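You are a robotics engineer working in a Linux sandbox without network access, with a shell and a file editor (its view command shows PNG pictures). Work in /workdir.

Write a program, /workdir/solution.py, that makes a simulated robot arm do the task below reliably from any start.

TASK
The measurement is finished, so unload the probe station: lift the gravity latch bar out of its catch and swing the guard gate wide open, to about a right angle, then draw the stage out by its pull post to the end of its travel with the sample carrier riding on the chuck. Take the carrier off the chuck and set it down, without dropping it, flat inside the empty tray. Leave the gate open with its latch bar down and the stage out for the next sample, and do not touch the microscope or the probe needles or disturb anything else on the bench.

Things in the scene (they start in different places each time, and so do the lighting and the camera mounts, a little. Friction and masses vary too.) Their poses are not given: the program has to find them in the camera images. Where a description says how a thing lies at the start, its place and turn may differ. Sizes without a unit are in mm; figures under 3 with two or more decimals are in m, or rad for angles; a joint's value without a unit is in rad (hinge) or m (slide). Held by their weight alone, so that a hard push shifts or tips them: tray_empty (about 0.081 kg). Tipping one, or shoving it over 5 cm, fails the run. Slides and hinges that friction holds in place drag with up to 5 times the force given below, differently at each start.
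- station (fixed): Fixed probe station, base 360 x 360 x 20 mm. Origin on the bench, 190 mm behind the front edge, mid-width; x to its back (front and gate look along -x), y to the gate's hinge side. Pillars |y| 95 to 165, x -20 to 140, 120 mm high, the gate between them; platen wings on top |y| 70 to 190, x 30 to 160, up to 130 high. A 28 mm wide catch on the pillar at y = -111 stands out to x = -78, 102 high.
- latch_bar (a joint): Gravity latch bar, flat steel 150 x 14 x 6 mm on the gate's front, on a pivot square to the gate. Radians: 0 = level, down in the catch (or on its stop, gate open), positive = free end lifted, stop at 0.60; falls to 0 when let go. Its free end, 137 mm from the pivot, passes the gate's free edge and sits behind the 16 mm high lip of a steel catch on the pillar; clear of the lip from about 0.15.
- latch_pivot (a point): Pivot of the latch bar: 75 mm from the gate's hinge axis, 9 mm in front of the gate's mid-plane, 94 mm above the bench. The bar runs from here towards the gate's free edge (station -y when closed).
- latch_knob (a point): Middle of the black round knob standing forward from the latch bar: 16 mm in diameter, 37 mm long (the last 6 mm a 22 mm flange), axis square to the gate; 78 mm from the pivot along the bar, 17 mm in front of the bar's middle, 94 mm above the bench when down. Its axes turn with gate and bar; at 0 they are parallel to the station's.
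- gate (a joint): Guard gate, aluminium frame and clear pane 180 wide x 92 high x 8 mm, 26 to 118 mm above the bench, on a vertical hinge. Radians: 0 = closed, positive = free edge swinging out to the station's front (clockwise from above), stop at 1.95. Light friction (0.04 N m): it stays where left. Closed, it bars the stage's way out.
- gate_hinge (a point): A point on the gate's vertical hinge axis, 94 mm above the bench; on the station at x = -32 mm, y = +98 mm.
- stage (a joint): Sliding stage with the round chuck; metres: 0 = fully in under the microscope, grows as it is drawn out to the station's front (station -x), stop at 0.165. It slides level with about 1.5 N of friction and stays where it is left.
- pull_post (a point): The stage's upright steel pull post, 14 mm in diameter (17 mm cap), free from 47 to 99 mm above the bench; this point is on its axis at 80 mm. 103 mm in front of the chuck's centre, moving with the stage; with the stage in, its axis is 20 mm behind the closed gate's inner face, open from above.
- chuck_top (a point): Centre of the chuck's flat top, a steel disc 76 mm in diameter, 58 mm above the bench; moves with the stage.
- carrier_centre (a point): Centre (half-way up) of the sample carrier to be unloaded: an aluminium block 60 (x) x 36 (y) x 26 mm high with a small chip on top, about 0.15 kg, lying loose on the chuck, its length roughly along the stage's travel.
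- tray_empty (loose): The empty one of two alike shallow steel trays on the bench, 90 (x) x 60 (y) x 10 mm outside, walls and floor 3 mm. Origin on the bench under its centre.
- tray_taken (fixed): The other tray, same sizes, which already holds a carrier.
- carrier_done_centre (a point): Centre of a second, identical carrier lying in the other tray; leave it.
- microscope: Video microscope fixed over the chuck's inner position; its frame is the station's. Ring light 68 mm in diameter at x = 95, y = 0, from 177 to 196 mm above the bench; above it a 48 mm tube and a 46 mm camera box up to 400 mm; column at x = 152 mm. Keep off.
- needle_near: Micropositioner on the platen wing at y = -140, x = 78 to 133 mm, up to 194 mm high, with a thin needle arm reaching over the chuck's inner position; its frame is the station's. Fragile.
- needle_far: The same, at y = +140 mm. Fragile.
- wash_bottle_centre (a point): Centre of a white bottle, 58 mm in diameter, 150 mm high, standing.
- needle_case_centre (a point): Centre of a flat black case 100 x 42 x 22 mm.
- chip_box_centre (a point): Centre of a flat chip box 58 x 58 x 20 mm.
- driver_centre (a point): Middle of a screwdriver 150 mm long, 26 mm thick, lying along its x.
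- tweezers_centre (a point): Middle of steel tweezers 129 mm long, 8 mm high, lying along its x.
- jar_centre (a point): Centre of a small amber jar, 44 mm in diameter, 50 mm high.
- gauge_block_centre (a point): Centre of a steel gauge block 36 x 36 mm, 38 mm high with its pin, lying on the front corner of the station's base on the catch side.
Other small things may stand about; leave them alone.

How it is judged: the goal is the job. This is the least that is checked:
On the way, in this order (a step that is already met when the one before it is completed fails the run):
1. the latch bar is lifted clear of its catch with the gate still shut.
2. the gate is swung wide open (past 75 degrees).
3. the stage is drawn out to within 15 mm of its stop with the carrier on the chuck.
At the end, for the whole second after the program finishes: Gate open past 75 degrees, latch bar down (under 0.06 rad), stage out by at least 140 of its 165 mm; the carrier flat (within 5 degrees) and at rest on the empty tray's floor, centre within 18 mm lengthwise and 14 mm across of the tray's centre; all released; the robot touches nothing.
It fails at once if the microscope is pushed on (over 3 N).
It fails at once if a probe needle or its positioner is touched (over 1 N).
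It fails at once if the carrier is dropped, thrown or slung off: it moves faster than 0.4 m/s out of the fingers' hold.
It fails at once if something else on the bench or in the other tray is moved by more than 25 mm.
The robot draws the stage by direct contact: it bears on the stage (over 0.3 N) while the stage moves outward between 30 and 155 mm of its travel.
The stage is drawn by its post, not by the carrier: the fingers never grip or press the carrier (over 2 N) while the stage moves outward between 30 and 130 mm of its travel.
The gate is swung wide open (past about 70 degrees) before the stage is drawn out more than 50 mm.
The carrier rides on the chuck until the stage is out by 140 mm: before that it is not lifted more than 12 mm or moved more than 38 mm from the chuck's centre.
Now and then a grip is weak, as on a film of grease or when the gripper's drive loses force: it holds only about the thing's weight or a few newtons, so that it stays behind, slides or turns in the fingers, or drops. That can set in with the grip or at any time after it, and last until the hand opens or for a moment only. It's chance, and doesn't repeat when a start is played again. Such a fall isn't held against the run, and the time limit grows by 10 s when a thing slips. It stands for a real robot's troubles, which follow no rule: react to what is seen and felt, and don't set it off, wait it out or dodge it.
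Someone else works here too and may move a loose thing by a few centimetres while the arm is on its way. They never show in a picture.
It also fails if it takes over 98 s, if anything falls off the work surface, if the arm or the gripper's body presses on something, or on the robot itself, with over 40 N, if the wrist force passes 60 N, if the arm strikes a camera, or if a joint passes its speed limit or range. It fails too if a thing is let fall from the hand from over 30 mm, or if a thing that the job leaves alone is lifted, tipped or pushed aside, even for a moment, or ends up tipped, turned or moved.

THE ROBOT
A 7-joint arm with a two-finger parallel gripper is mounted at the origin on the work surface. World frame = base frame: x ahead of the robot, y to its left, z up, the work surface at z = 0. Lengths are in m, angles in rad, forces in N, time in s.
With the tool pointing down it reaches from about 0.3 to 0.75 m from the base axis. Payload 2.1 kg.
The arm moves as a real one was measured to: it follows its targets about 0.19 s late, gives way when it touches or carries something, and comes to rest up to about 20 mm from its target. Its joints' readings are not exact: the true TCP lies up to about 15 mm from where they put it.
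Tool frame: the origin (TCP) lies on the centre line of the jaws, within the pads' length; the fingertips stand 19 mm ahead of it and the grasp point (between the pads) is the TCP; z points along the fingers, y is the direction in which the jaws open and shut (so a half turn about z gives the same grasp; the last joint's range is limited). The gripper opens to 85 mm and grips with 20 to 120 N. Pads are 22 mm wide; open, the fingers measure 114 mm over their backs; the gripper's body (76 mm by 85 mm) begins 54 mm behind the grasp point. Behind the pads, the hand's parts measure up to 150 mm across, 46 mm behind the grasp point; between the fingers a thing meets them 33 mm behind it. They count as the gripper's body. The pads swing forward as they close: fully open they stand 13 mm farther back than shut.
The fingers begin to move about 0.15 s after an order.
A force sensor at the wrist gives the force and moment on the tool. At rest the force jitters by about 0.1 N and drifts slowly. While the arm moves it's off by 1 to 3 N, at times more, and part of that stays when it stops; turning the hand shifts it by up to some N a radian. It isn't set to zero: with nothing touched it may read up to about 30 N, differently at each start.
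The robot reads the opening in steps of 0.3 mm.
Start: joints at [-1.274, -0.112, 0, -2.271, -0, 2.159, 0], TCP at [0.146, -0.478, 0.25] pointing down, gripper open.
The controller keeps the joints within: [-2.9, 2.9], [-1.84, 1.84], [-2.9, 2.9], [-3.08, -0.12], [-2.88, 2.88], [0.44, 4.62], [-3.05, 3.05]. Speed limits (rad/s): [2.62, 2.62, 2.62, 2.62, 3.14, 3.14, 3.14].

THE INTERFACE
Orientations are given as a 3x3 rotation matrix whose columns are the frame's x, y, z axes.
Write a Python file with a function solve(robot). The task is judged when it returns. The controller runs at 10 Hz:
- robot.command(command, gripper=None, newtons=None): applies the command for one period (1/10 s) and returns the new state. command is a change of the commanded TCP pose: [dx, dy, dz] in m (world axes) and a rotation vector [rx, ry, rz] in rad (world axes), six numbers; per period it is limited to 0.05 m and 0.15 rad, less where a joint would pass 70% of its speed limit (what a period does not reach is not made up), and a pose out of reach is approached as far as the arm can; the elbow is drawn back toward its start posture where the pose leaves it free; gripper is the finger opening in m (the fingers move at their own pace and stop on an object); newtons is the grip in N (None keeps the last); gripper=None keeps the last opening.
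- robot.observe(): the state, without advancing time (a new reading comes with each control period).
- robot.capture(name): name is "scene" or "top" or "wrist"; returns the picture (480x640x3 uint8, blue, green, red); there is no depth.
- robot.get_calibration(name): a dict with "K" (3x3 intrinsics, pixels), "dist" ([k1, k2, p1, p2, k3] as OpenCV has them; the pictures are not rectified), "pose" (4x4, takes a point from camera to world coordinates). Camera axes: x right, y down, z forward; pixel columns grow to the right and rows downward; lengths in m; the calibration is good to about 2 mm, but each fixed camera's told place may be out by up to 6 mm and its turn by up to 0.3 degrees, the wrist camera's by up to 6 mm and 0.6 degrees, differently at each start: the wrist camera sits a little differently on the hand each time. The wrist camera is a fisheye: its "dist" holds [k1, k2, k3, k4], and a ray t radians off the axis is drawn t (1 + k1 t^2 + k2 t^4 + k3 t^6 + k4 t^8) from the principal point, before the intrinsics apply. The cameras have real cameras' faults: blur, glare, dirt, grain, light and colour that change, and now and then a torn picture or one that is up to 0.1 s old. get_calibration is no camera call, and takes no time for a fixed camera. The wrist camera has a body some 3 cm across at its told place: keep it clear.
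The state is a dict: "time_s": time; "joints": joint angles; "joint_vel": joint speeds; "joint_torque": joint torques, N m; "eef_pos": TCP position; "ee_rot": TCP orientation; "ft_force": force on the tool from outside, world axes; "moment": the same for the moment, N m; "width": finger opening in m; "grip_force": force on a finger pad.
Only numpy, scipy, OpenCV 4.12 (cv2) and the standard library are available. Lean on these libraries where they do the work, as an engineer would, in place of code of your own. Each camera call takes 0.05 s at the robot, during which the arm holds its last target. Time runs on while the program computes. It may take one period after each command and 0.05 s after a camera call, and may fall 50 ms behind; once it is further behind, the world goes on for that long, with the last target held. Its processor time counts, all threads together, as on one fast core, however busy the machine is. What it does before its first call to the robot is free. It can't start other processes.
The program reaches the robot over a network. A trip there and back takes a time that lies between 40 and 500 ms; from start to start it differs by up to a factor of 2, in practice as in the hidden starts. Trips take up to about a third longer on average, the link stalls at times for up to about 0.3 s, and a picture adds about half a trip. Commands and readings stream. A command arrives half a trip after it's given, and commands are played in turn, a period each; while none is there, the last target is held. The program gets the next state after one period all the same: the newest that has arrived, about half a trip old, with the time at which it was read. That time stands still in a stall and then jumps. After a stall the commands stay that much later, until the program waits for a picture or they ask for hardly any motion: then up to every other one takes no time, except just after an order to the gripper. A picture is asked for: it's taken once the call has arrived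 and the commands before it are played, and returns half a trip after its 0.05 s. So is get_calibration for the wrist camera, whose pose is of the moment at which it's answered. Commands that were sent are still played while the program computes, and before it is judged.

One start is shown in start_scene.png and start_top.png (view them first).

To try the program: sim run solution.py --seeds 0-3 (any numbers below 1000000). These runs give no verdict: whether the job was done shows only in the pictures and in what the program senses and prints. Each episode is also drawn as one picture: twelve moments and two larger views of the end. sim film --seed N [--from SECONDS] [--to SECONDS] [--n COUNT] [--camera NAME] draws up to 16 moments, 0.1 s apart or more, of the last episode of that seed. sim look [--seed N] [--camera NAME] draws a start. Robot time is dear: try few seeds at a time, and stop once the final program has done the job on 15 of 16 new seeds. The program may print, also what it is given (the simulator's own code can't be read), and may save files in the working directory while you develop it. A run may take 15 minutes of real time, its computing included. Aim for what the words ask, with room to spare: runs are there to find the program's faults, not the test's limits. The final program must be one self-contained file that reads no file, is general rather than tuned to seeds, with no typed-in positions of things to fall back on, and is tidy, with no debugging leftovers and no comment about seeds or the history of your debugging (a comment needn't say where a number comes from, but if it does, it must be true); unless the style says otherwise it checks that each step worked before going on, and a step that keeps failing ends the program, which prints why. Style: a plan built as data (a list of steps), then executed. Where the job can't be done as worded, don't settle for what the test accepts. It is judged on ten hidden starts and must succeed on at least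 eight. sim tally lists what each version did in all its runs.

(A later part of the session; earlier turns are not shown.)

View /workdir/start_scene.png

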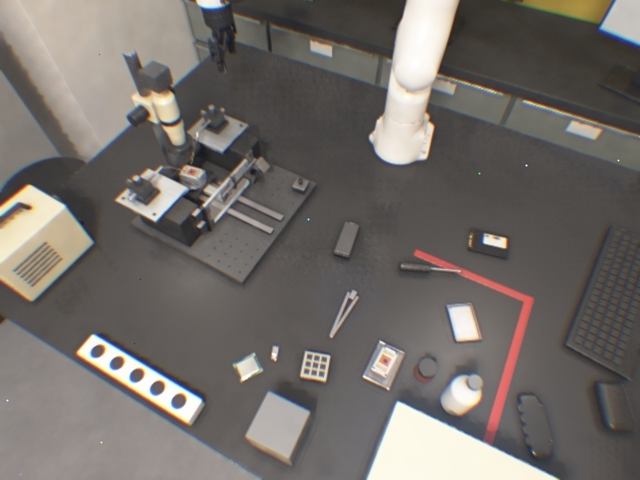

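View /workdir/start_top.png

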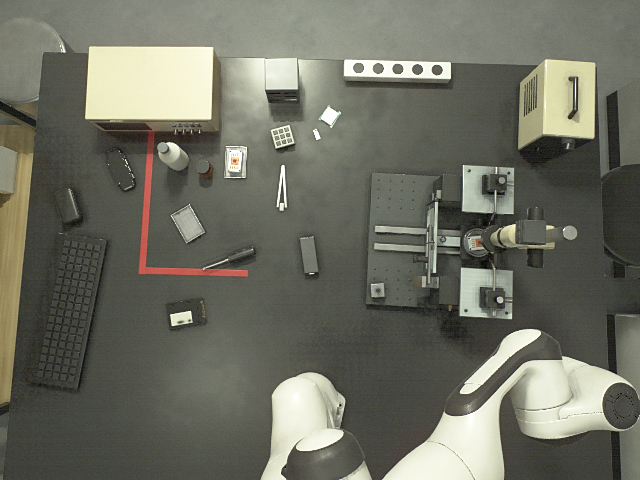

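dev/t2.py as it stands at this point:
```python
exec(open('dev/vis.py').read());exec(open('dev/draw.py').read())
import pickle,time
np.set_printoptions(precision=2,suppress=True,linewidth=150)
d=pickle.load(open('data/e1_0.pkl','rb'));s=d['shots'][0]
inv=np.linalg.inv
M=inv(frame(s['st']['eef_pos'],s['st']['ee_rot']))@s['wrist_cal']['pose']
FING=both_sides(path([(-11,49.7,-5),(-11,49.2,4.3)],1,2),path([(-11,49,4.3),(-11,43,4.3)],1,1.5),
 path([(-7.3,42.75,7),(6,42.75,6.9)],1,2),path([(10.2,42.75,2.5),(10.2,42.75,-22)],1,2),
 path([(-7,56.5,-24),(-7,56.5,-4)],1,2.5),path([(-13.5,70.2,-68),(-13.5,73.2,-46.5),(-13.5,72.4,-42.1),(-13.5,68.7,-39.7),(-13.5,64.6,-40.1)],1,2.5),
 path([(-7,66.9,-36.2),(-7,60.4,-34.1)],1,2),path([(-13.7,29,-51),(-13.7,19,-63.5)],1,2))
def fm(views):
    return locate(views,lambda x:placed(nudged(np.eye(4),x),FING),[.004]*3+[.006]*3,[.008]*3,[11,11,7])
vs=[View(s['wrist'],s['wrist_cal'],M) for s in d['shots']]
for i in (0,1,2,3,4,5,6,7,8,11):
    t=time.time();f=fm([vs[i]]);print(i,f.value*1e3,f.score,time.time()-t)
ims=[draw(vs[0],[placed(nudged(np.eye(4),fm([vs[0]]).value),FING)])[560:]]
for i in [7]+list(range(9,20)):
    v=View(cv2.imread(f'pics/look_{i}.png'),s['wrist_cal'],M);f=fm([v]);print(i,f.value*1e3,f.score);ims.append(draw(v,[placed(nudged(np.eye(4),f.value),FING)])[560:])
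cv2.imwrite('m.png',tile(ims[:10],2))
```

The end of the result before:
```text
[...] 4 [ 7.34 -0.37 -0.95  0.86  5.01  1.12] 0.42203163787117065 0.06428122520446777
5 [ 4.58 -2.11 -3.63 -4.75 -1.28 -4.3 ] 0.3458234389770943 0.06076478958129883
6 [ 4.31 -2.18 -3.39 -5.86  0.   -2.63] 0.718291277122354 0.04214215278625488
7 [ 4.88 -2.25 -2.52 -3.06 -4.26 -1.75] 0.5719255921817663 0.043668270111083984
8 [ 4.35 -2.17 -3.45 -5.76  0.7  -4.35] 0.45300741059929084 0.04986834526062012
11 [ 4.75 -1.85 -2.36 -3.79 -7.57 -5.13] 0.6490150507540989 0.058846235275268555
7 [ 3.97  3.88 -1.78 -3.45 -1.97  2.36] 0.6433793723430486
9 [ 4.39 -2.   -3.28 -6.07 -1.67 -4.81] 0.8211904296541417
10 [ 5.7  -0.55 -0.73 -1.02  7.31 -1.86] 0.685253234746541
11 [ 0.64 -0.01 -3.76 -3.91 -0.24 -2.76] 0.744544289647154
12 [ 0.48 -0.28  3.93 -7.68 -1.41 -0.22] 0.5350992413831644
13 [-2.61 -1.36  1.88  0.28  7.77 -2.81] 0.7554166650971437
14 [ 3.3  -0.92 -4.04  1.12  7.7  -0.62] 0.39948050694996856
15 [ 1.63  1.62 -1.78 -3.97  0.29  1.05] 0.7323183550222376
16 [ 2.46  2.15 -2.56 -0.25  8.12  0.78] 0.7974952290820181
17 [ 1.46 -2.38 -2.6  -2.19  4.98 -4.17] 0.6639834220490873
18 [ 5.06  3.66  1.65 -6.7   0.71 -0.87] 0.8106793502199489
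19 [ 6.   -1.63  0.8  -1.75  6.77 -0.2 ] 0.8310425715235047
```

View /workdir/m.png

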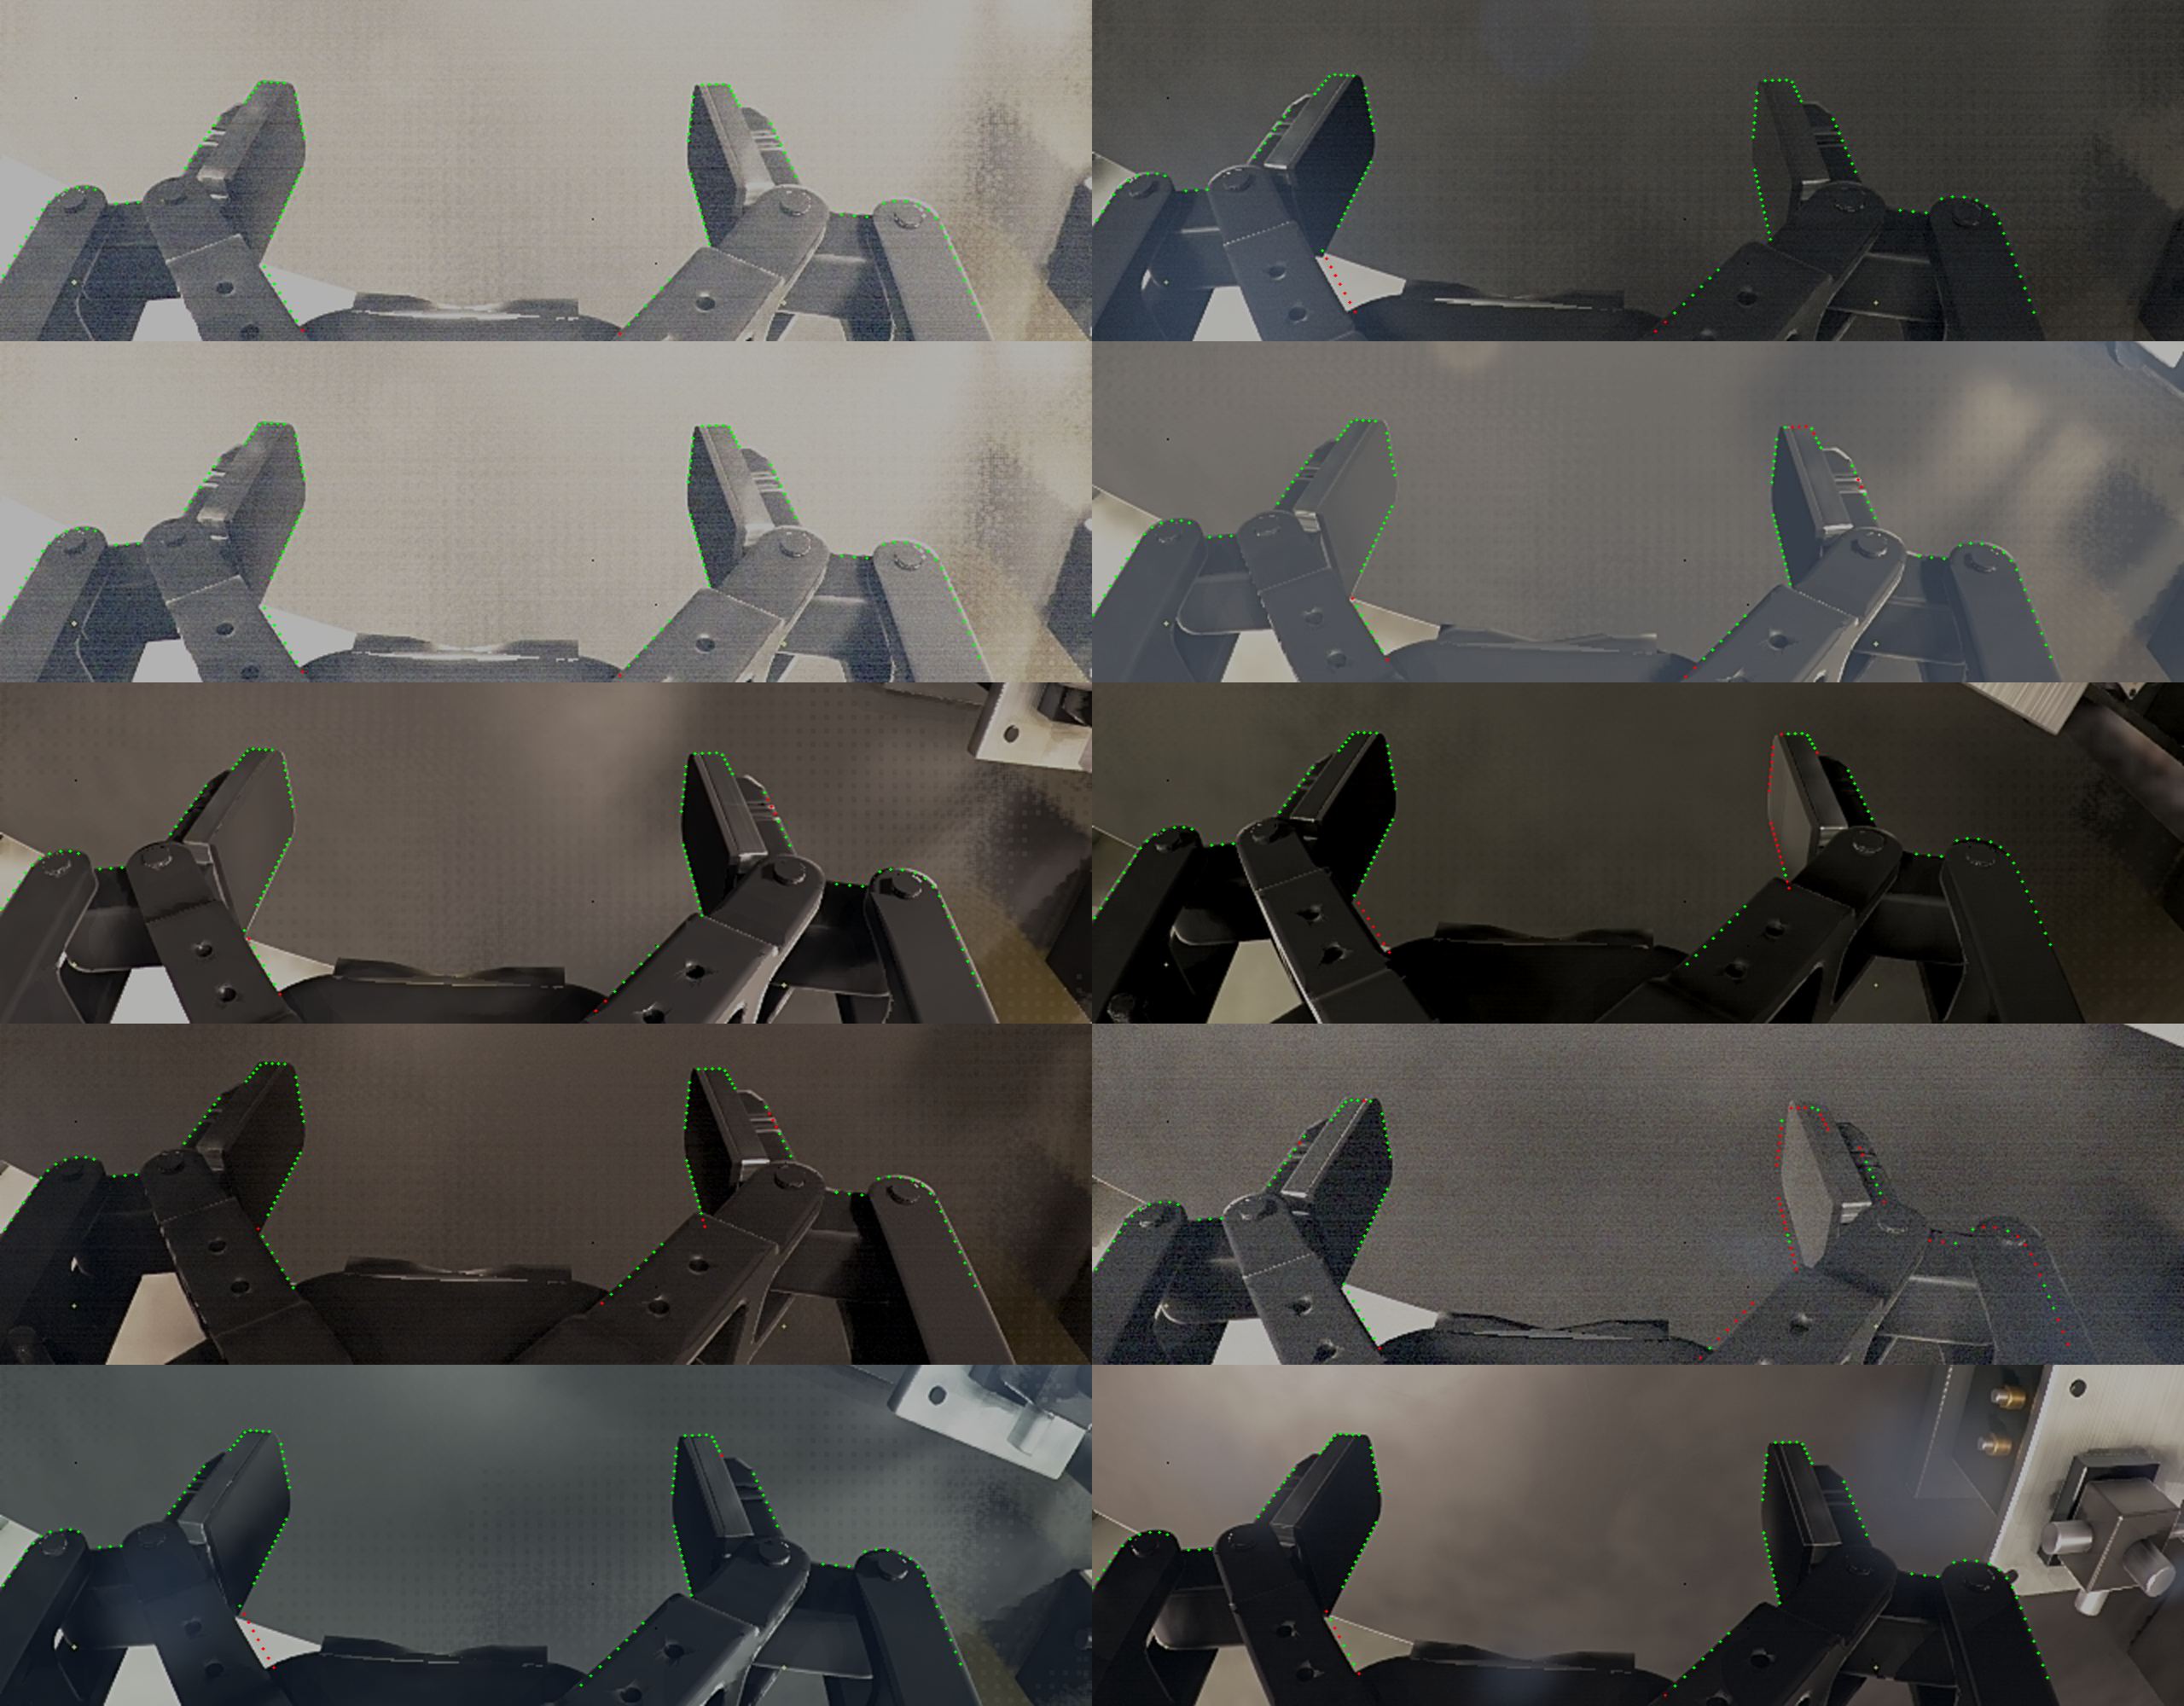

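```bash
cd /workdir; cat > dev/t3.py <<'E'
exec(open('dev/t2.py').read().split('for i in (0,1')[0])
Mt=inv(nudged(np.eye(4),fm([vs[0],vs[6],vs[7]]).value))@M
V=[View(s['wrist'],s['wrist_cal'],frame(s['st']['eef_pos'],s['st']['ee_rot'])@Mt) for s in d['shots']]
def station(p):
    hx,dx,hy,dy,ri,ro,rz,rx,hr=p
    return both_sides(path([(-190,0,20),(-190,180,20),(-60,180,20)],0,8),
      path([(-55,ro,rz),(rx,ro,rz)],1),path([(rx,ro,rz),(rx,ri,rz)],1,2),path([(rx,ri,rz),(-55,ri,rz)],1),
      *[ring(hx+dx*i,hy+dy*j,20,hr,-1) for i in range(4) for j in range(4)],
      path([(-20,95,120),(-20,165,120),(15,165,120)],0),path([(-20,165,30),(-20,165,120)],0,8))
p0=np.array([-172,32,86,25,16,32,28,-178,2.5])
GATE=np.vstack([path([(-28,-84,118),(-28,90,118)],1),path([(-36,90,118),(-36,-84,118)],0),path([(-44,30,101),(-44,-114,101),(-38,-114,101),(-38,-90,101)],0)])
S=d['S'];C=shift(-.08,0,.05);ids=[1,2,3,4,5,6,7,8];Ts={}
for i in ids:
    t=time.time();o=placed(inv(C),station(p0))
    f=locate([V[i]],lambda x:placed(nudged(S@C,x),o),[.015]*3+[.03,.012,.012],[.028,.028,.014,.05],[15,15,5,5])
    Ts[i]=nudged(S@C,f.value)@inv(C);print(i,f.value*1e3,f.score,time.time()-t)
p=p0.copy()
for rad in (4,3,2,2):
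    ob={i:V[i].edge_points(placed(Ts[i],station(p)),rad) for i in ids}
    def res(x):
        o=station(p+x[:9]);r=[]
        if len(o)!=len(ob[1][0]): return None
        for k,i in enumerate(ids):
            f,n,w=ob[i];e=((V[i].project(apply(nudged(Ts[i],x[9+6*k:15+6*k]*1e-3),o[:,:3]))-f)*n).sum(1);r.append(w*np.sign(e)*np.sqrt(np.log1p(e*e)))
        return np.concatenate(r+[x*.02])
    J=np.array([(res(e*1e-3)-res(e*0))/1e-3 for e in np.eye(9+6*len(ids))]).T
    x=np.linalg.lstsq(J,-res(np.zeros(J.shape[1])),rcond=None)[0]*.8
    p=p+x[:9]
    for k,i in enumerate(ids): Ts[i]=nudged(Ts[i],x[9+6*k:15+6*k]*1e-3)
    print(p)
for i in ids: print(i,apply(inv(S)@Ts[i],[-.08,0,.05])*1e3,Rotation.from_matrix((inv(S)@Ts[i])[:3,:3]).as_rotvec()*1e3,V[i].score(placed(Ts[i],station(p))))
cv2.imwrite('m.png',tile([draw(V[i],[placed(Ts[i],np.vstack([station(p),GATE,ring(95,0,58,38,1,40),ring(-8,0,99,8.5,0,12)]))]) for i in (1,2,4,6)],2))
pickle.dump((Ts,Mt),open('data/Ts.pkl','wb'))
E
python3 dev/t3.py
```

View /workdir/m.png

```text
1 [ 16.18   1.57   4.8  -45.01   8.51 -14.48] 0.7022391543790715 0.10425806045532227
2 [ 14.15   2.31   3.8  -40.06   7.16 -11.22] 0.6472355977550975 0.08519673347473145
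3 [ 12.35   2.56   4.29 -40.16   8.2  -10.35] 0.584770106043377 0.08520078659057617
4 [ 13.53   3.5    3.47 -42.37  13.68 -18.47] 0.595340714131282 0.08761978149414062
5 [ 13.42   2.15   5.08 -42.95  11.1  -11.51] 0.6116330576332961 0.07845759391784668
6 [ 11.4    1.53   4.19 -44.21  10.47  -1.8 ] 0.5632558942179613 0.08953022956848145
7 [ 13.96   3.6    5.74 -43.68  18.6  -13.46] 0.5982759611844977 0.07648968696594238
8 [  9.4    0.94   4.93 -41.31  16.64  -9.26] 0.3895506111001495 0.0836632251739502
[-171.25   32.1    85.55   25.08   15.94   32.12   28.54 -176.97    2.75]
[-170.83   32.11   85.39   25.09   15.92   32.15   28.77 -176.49    2.83]
[-170.66   32.12   85.32   25.09   15.91   32.16   28.89 -176.28    2.86]
[-170.53   32.12   85.28   25.09   15.91   32.17   28.96 -176.13    2.88]
1 [-64.79   1.67  54.83] [  8.62  -7.47 -45.09] 0.7523039649961185
2 [-67.07   2.05  54.03] [  9.39  -2.45 -40.39] 0.7171735608625038
3 [-69.11   2.32  54.68] [  9.64 -10.4  -40.26] 0.676531430407883
4 [-67.58   3.56  54.08] [ 13.64 -12.92 -42.1 ] 0.6025972334648468
5 [-68.07   2.15  55.25] [ 12.09 -10.46 -43.  ] 0.6119689907325394
6 [-69.45   1.83  54.35] [ 13.13   7.67 -44.96] 0.6578313265889489
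7 [-67.23   3.37  55.84] [ 20.46  -2.46 -42.03] 0.6704040911699367
8 [-72.77   1.37  55.52] [ 16.19 -18.56 -40.3 ] 0.45206328358489206
```

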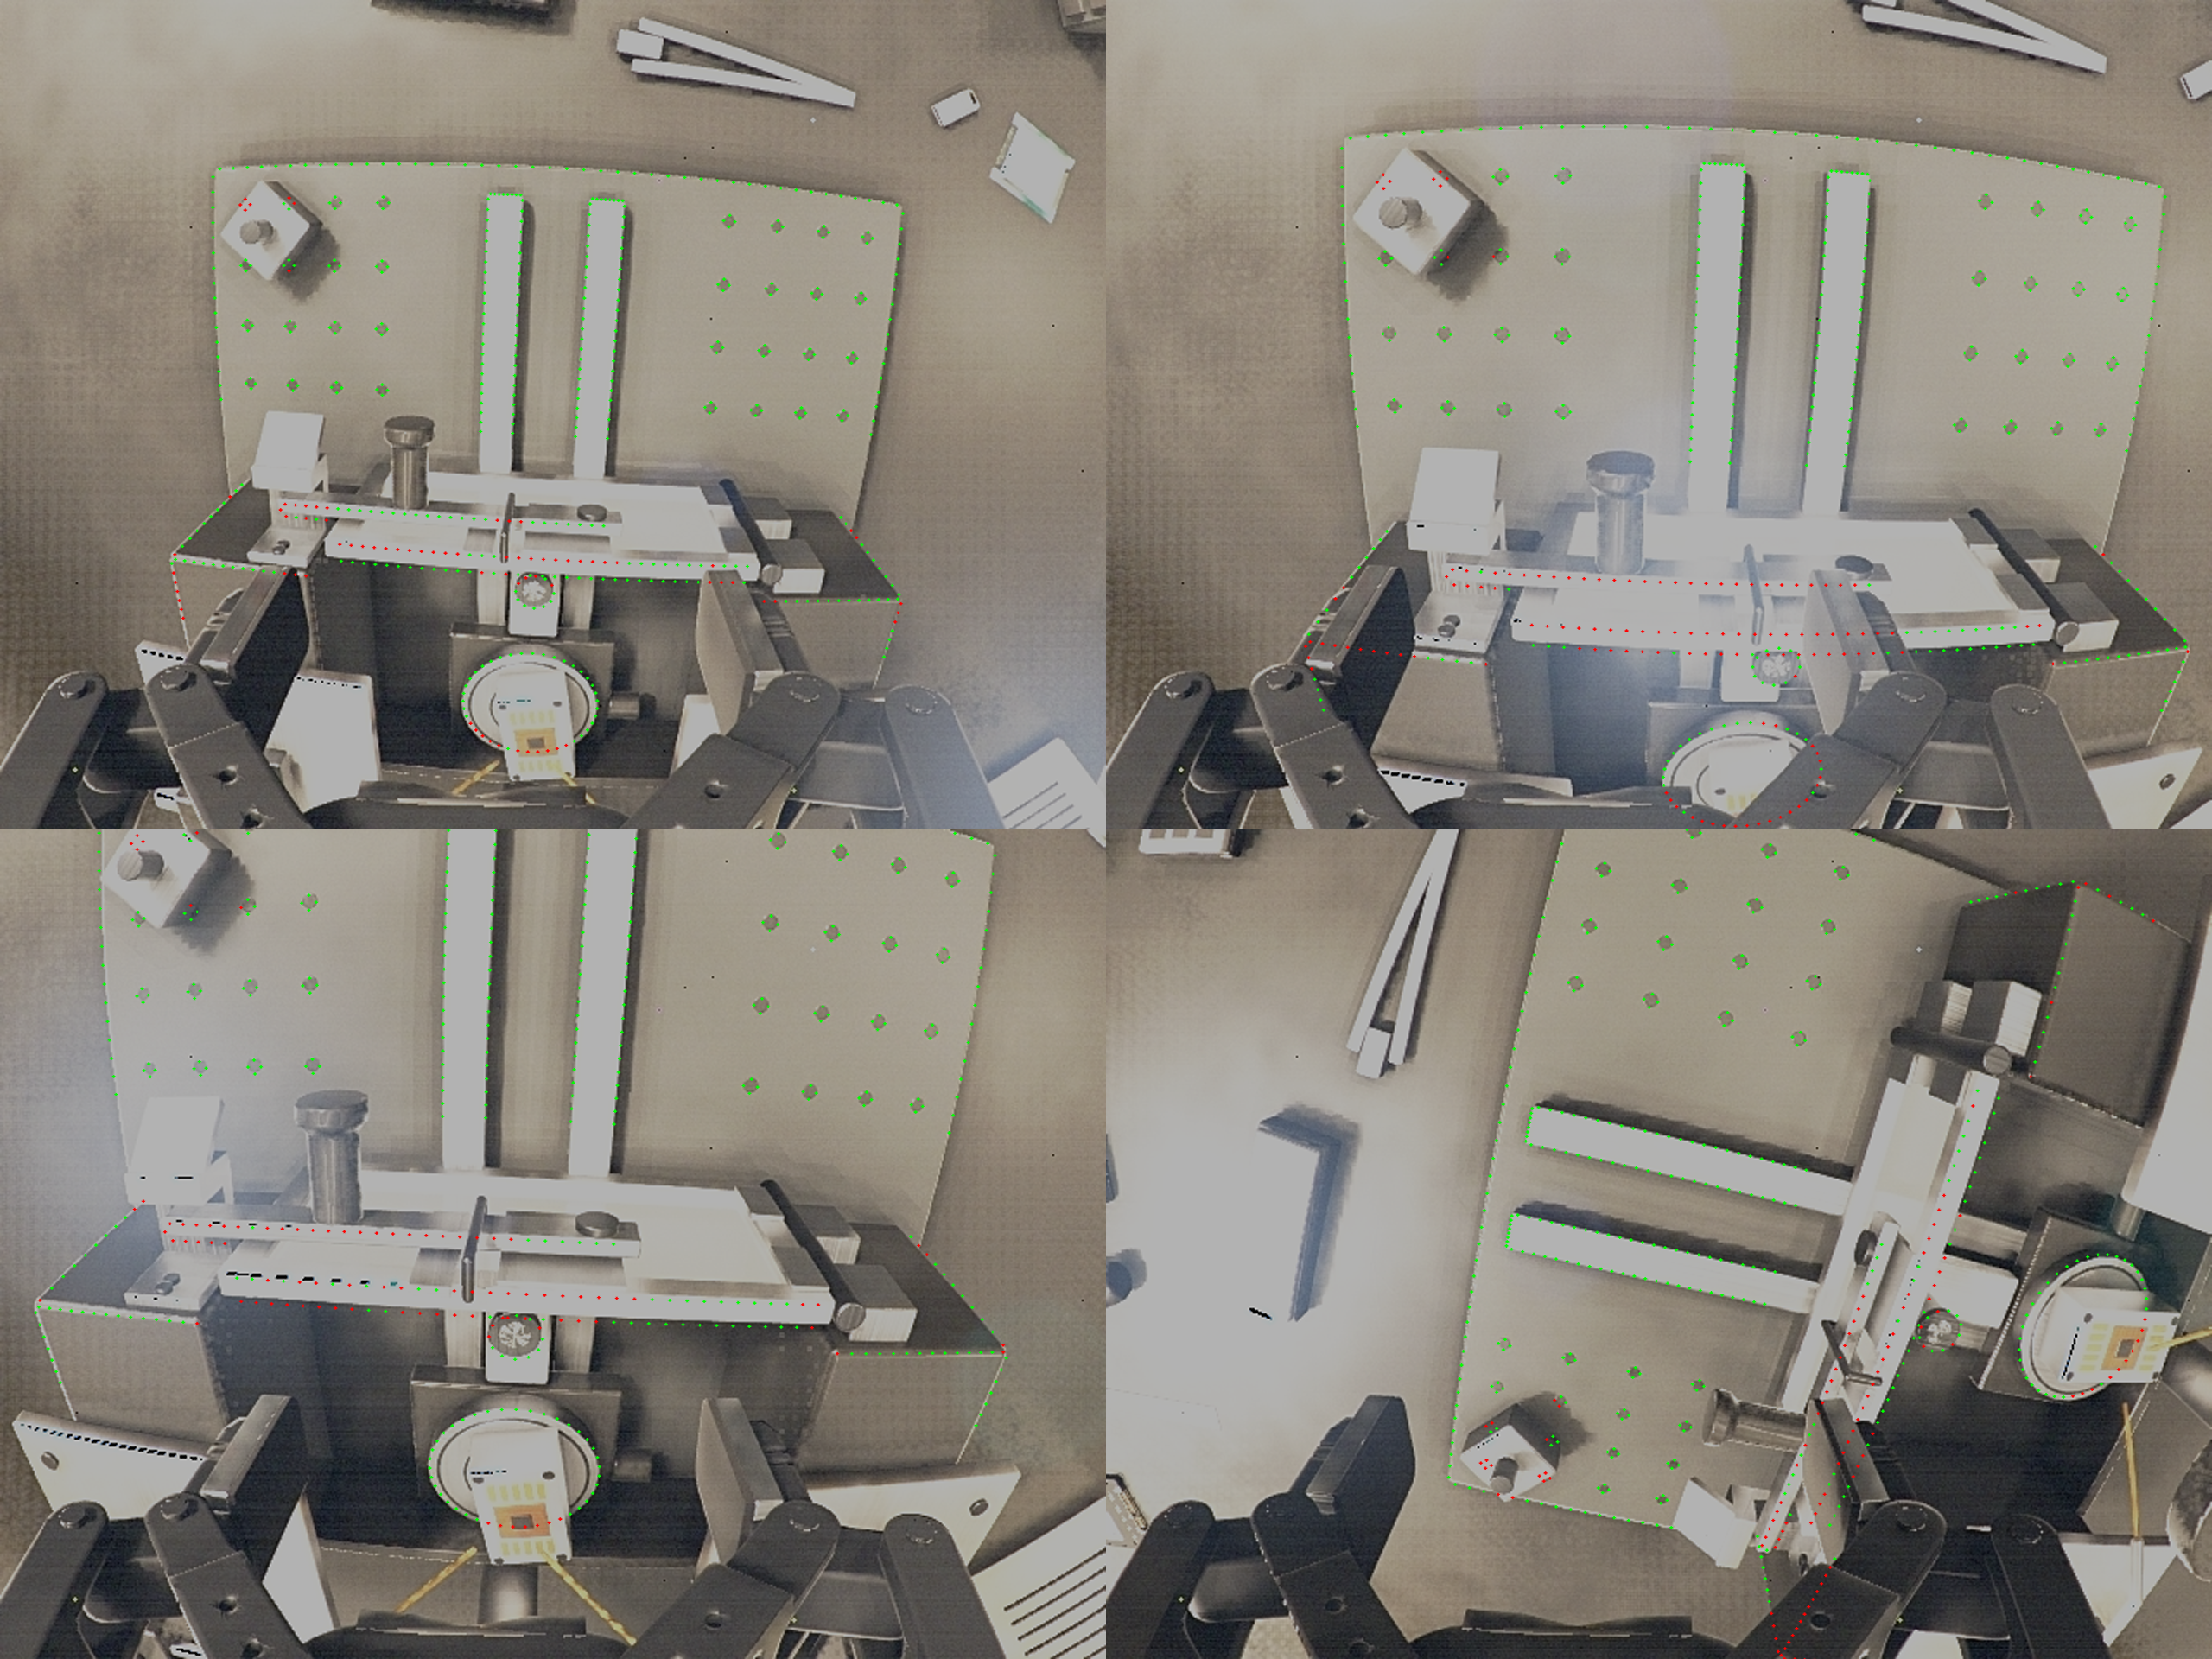

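```bash
cd /workdir; cat > dev/t4.py <<'E'
exec(open('dev/t2.py').read().split('for i in (0,1')[0])
Ts,Mt=pickle.load(open('data/Ts.pkl','rb'))
V=[View(s['wrist'],s['wrist_cal'],frame(s['st']['eef_pos'],s['st']['ee_rot'])@Mt) for s in d['shots']]
ims=[];g=np.arange(-.05,.05,.000125)
for i in (4,6):
    v=V[i];v.pose=inv(Ts[i]@shift(.101,.004)@turn(z=8.5*DEG))@v.pose
    ims.append(v.plan(v.picture,g,g,.084))
v=V[11];ims.append(v.plan(v.picture,np.arange(.4,.6,.00025),np.arange(.14,.34,.00025),.034))
s=d['shots'][11]
t=View(d['shots'][0]['top'],d['shots'][0]['top_cal']);u=View(d['shots'][0]['scene'],d['shots'][0]['scene_cal'])
for w in (v,t,u): ims.append(w.plan(w.picture,np.arange(.3,.7,.0005),np.arange(.05,.45,.0005),.01))
cv2.imwrite('m.png',tile([i[:800,:800] for i in ims],3))
E
python3 dev/t4.py
```

View /workdir/m.png

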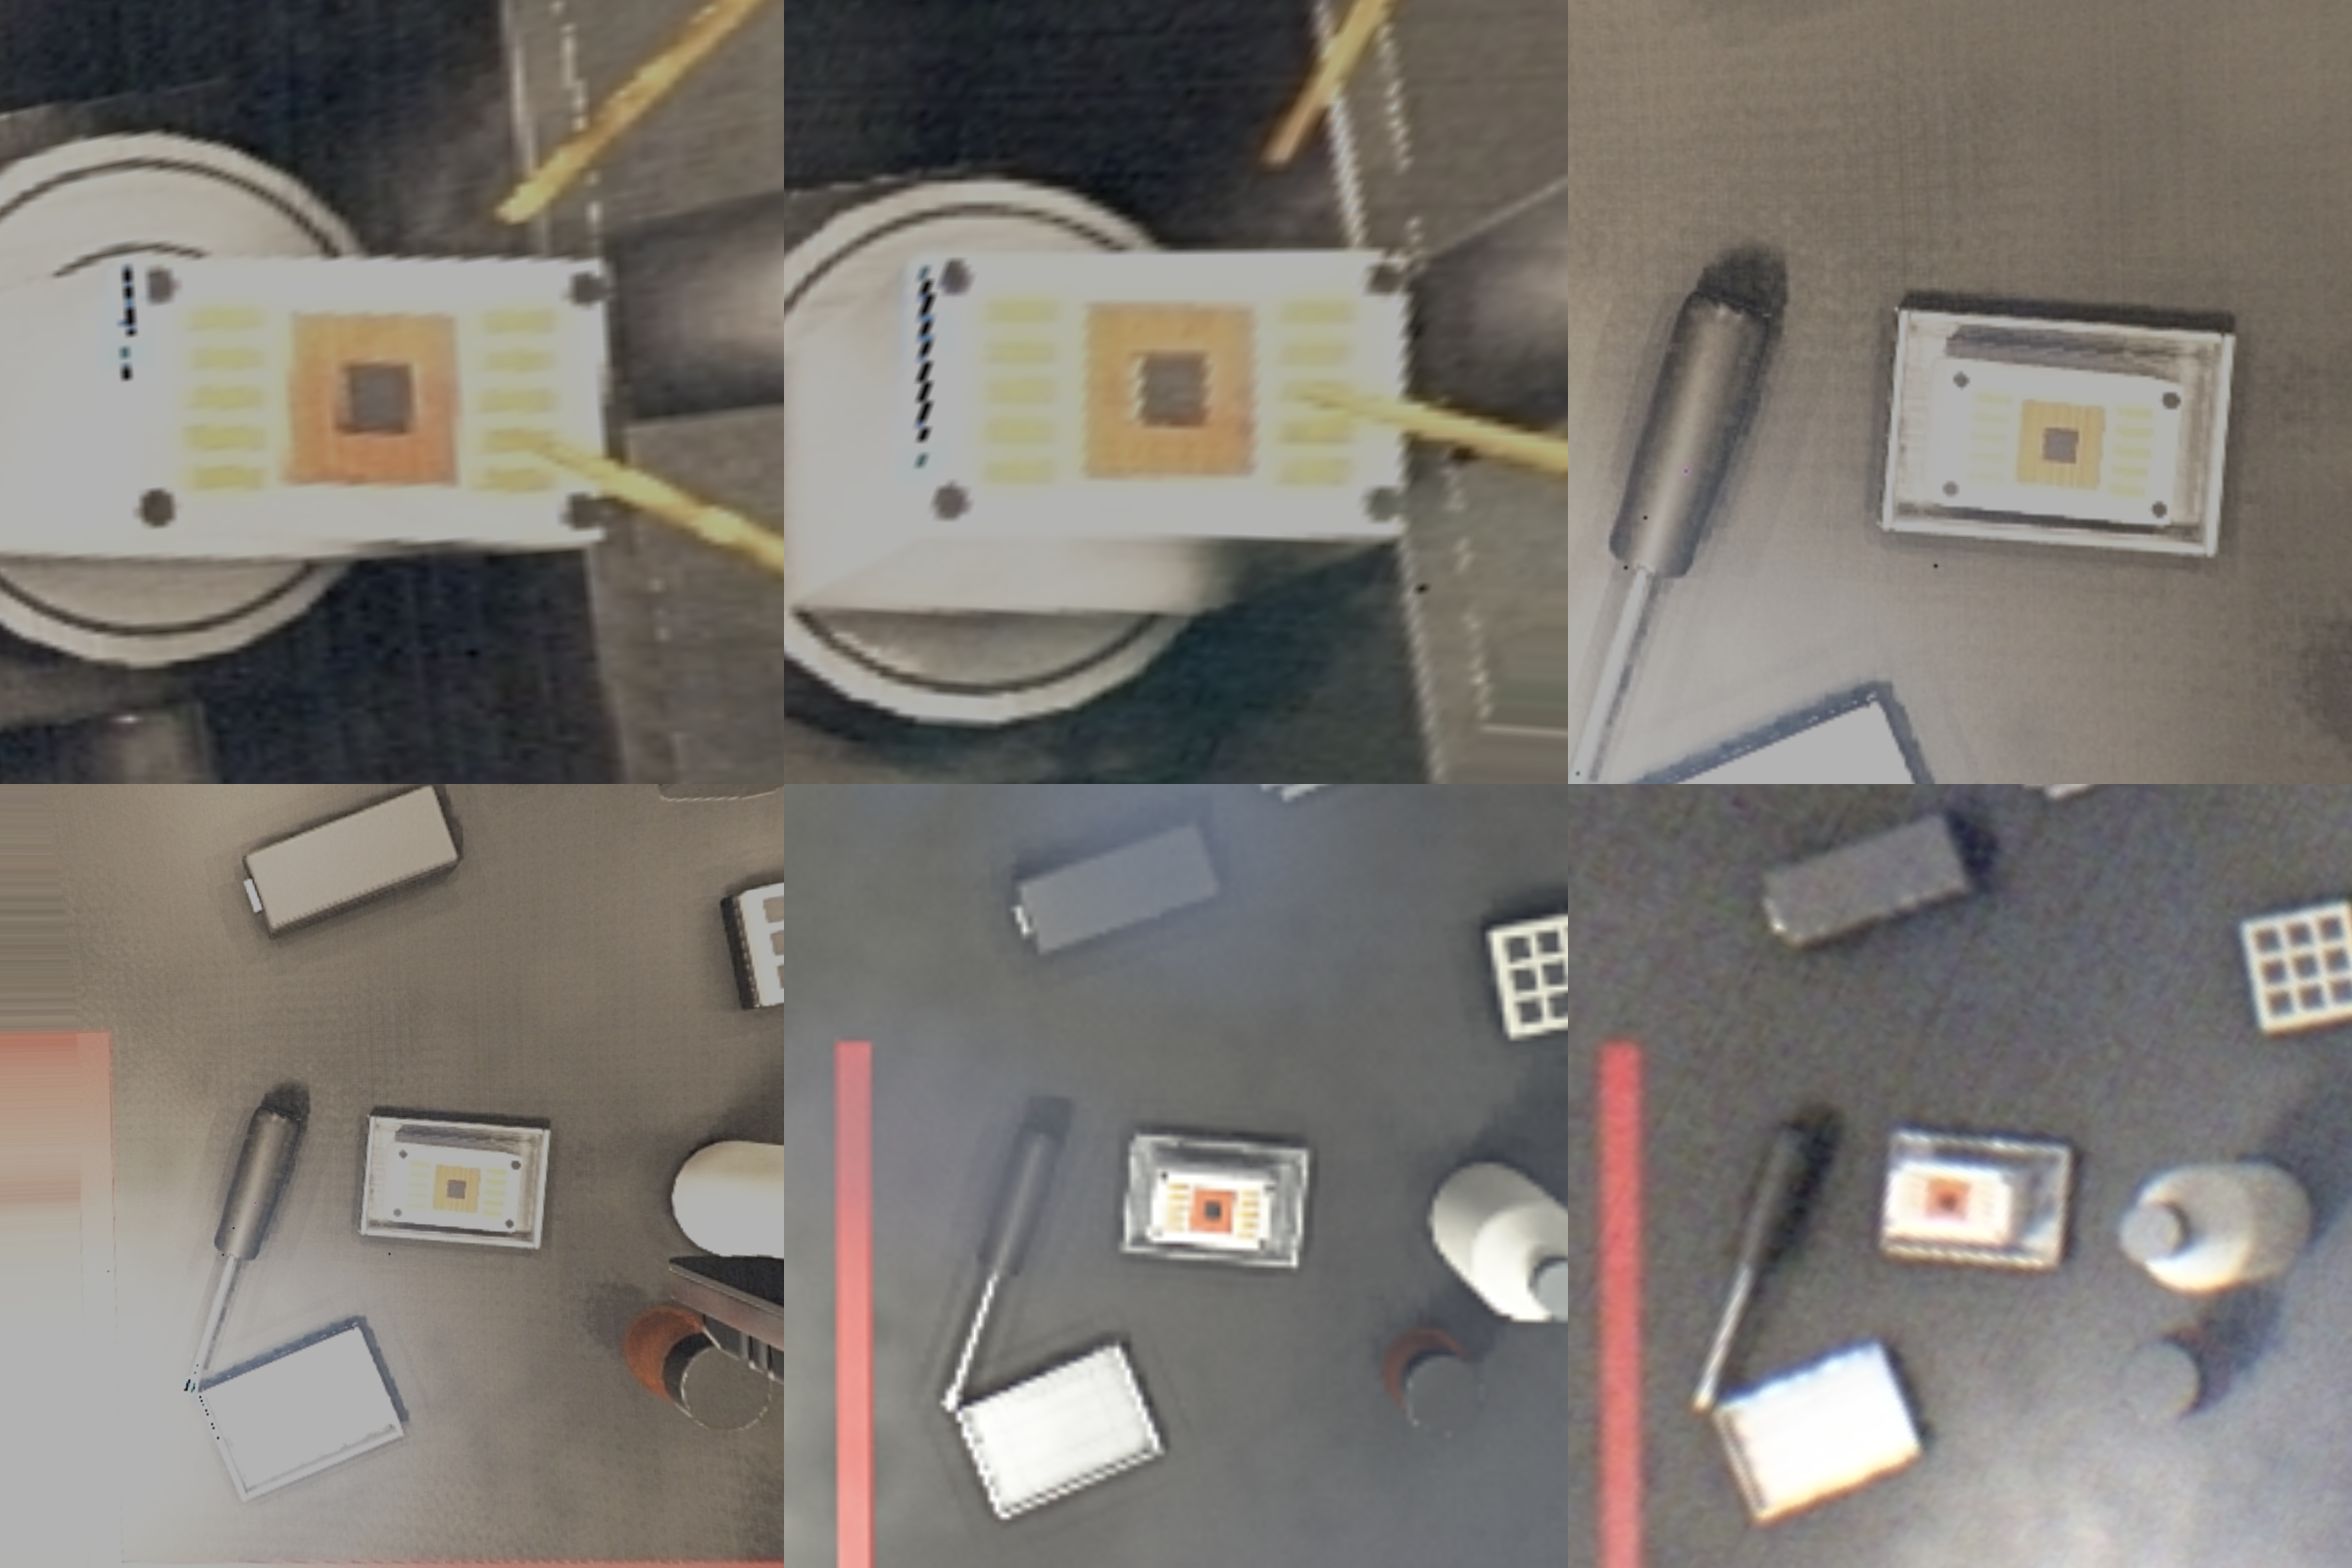

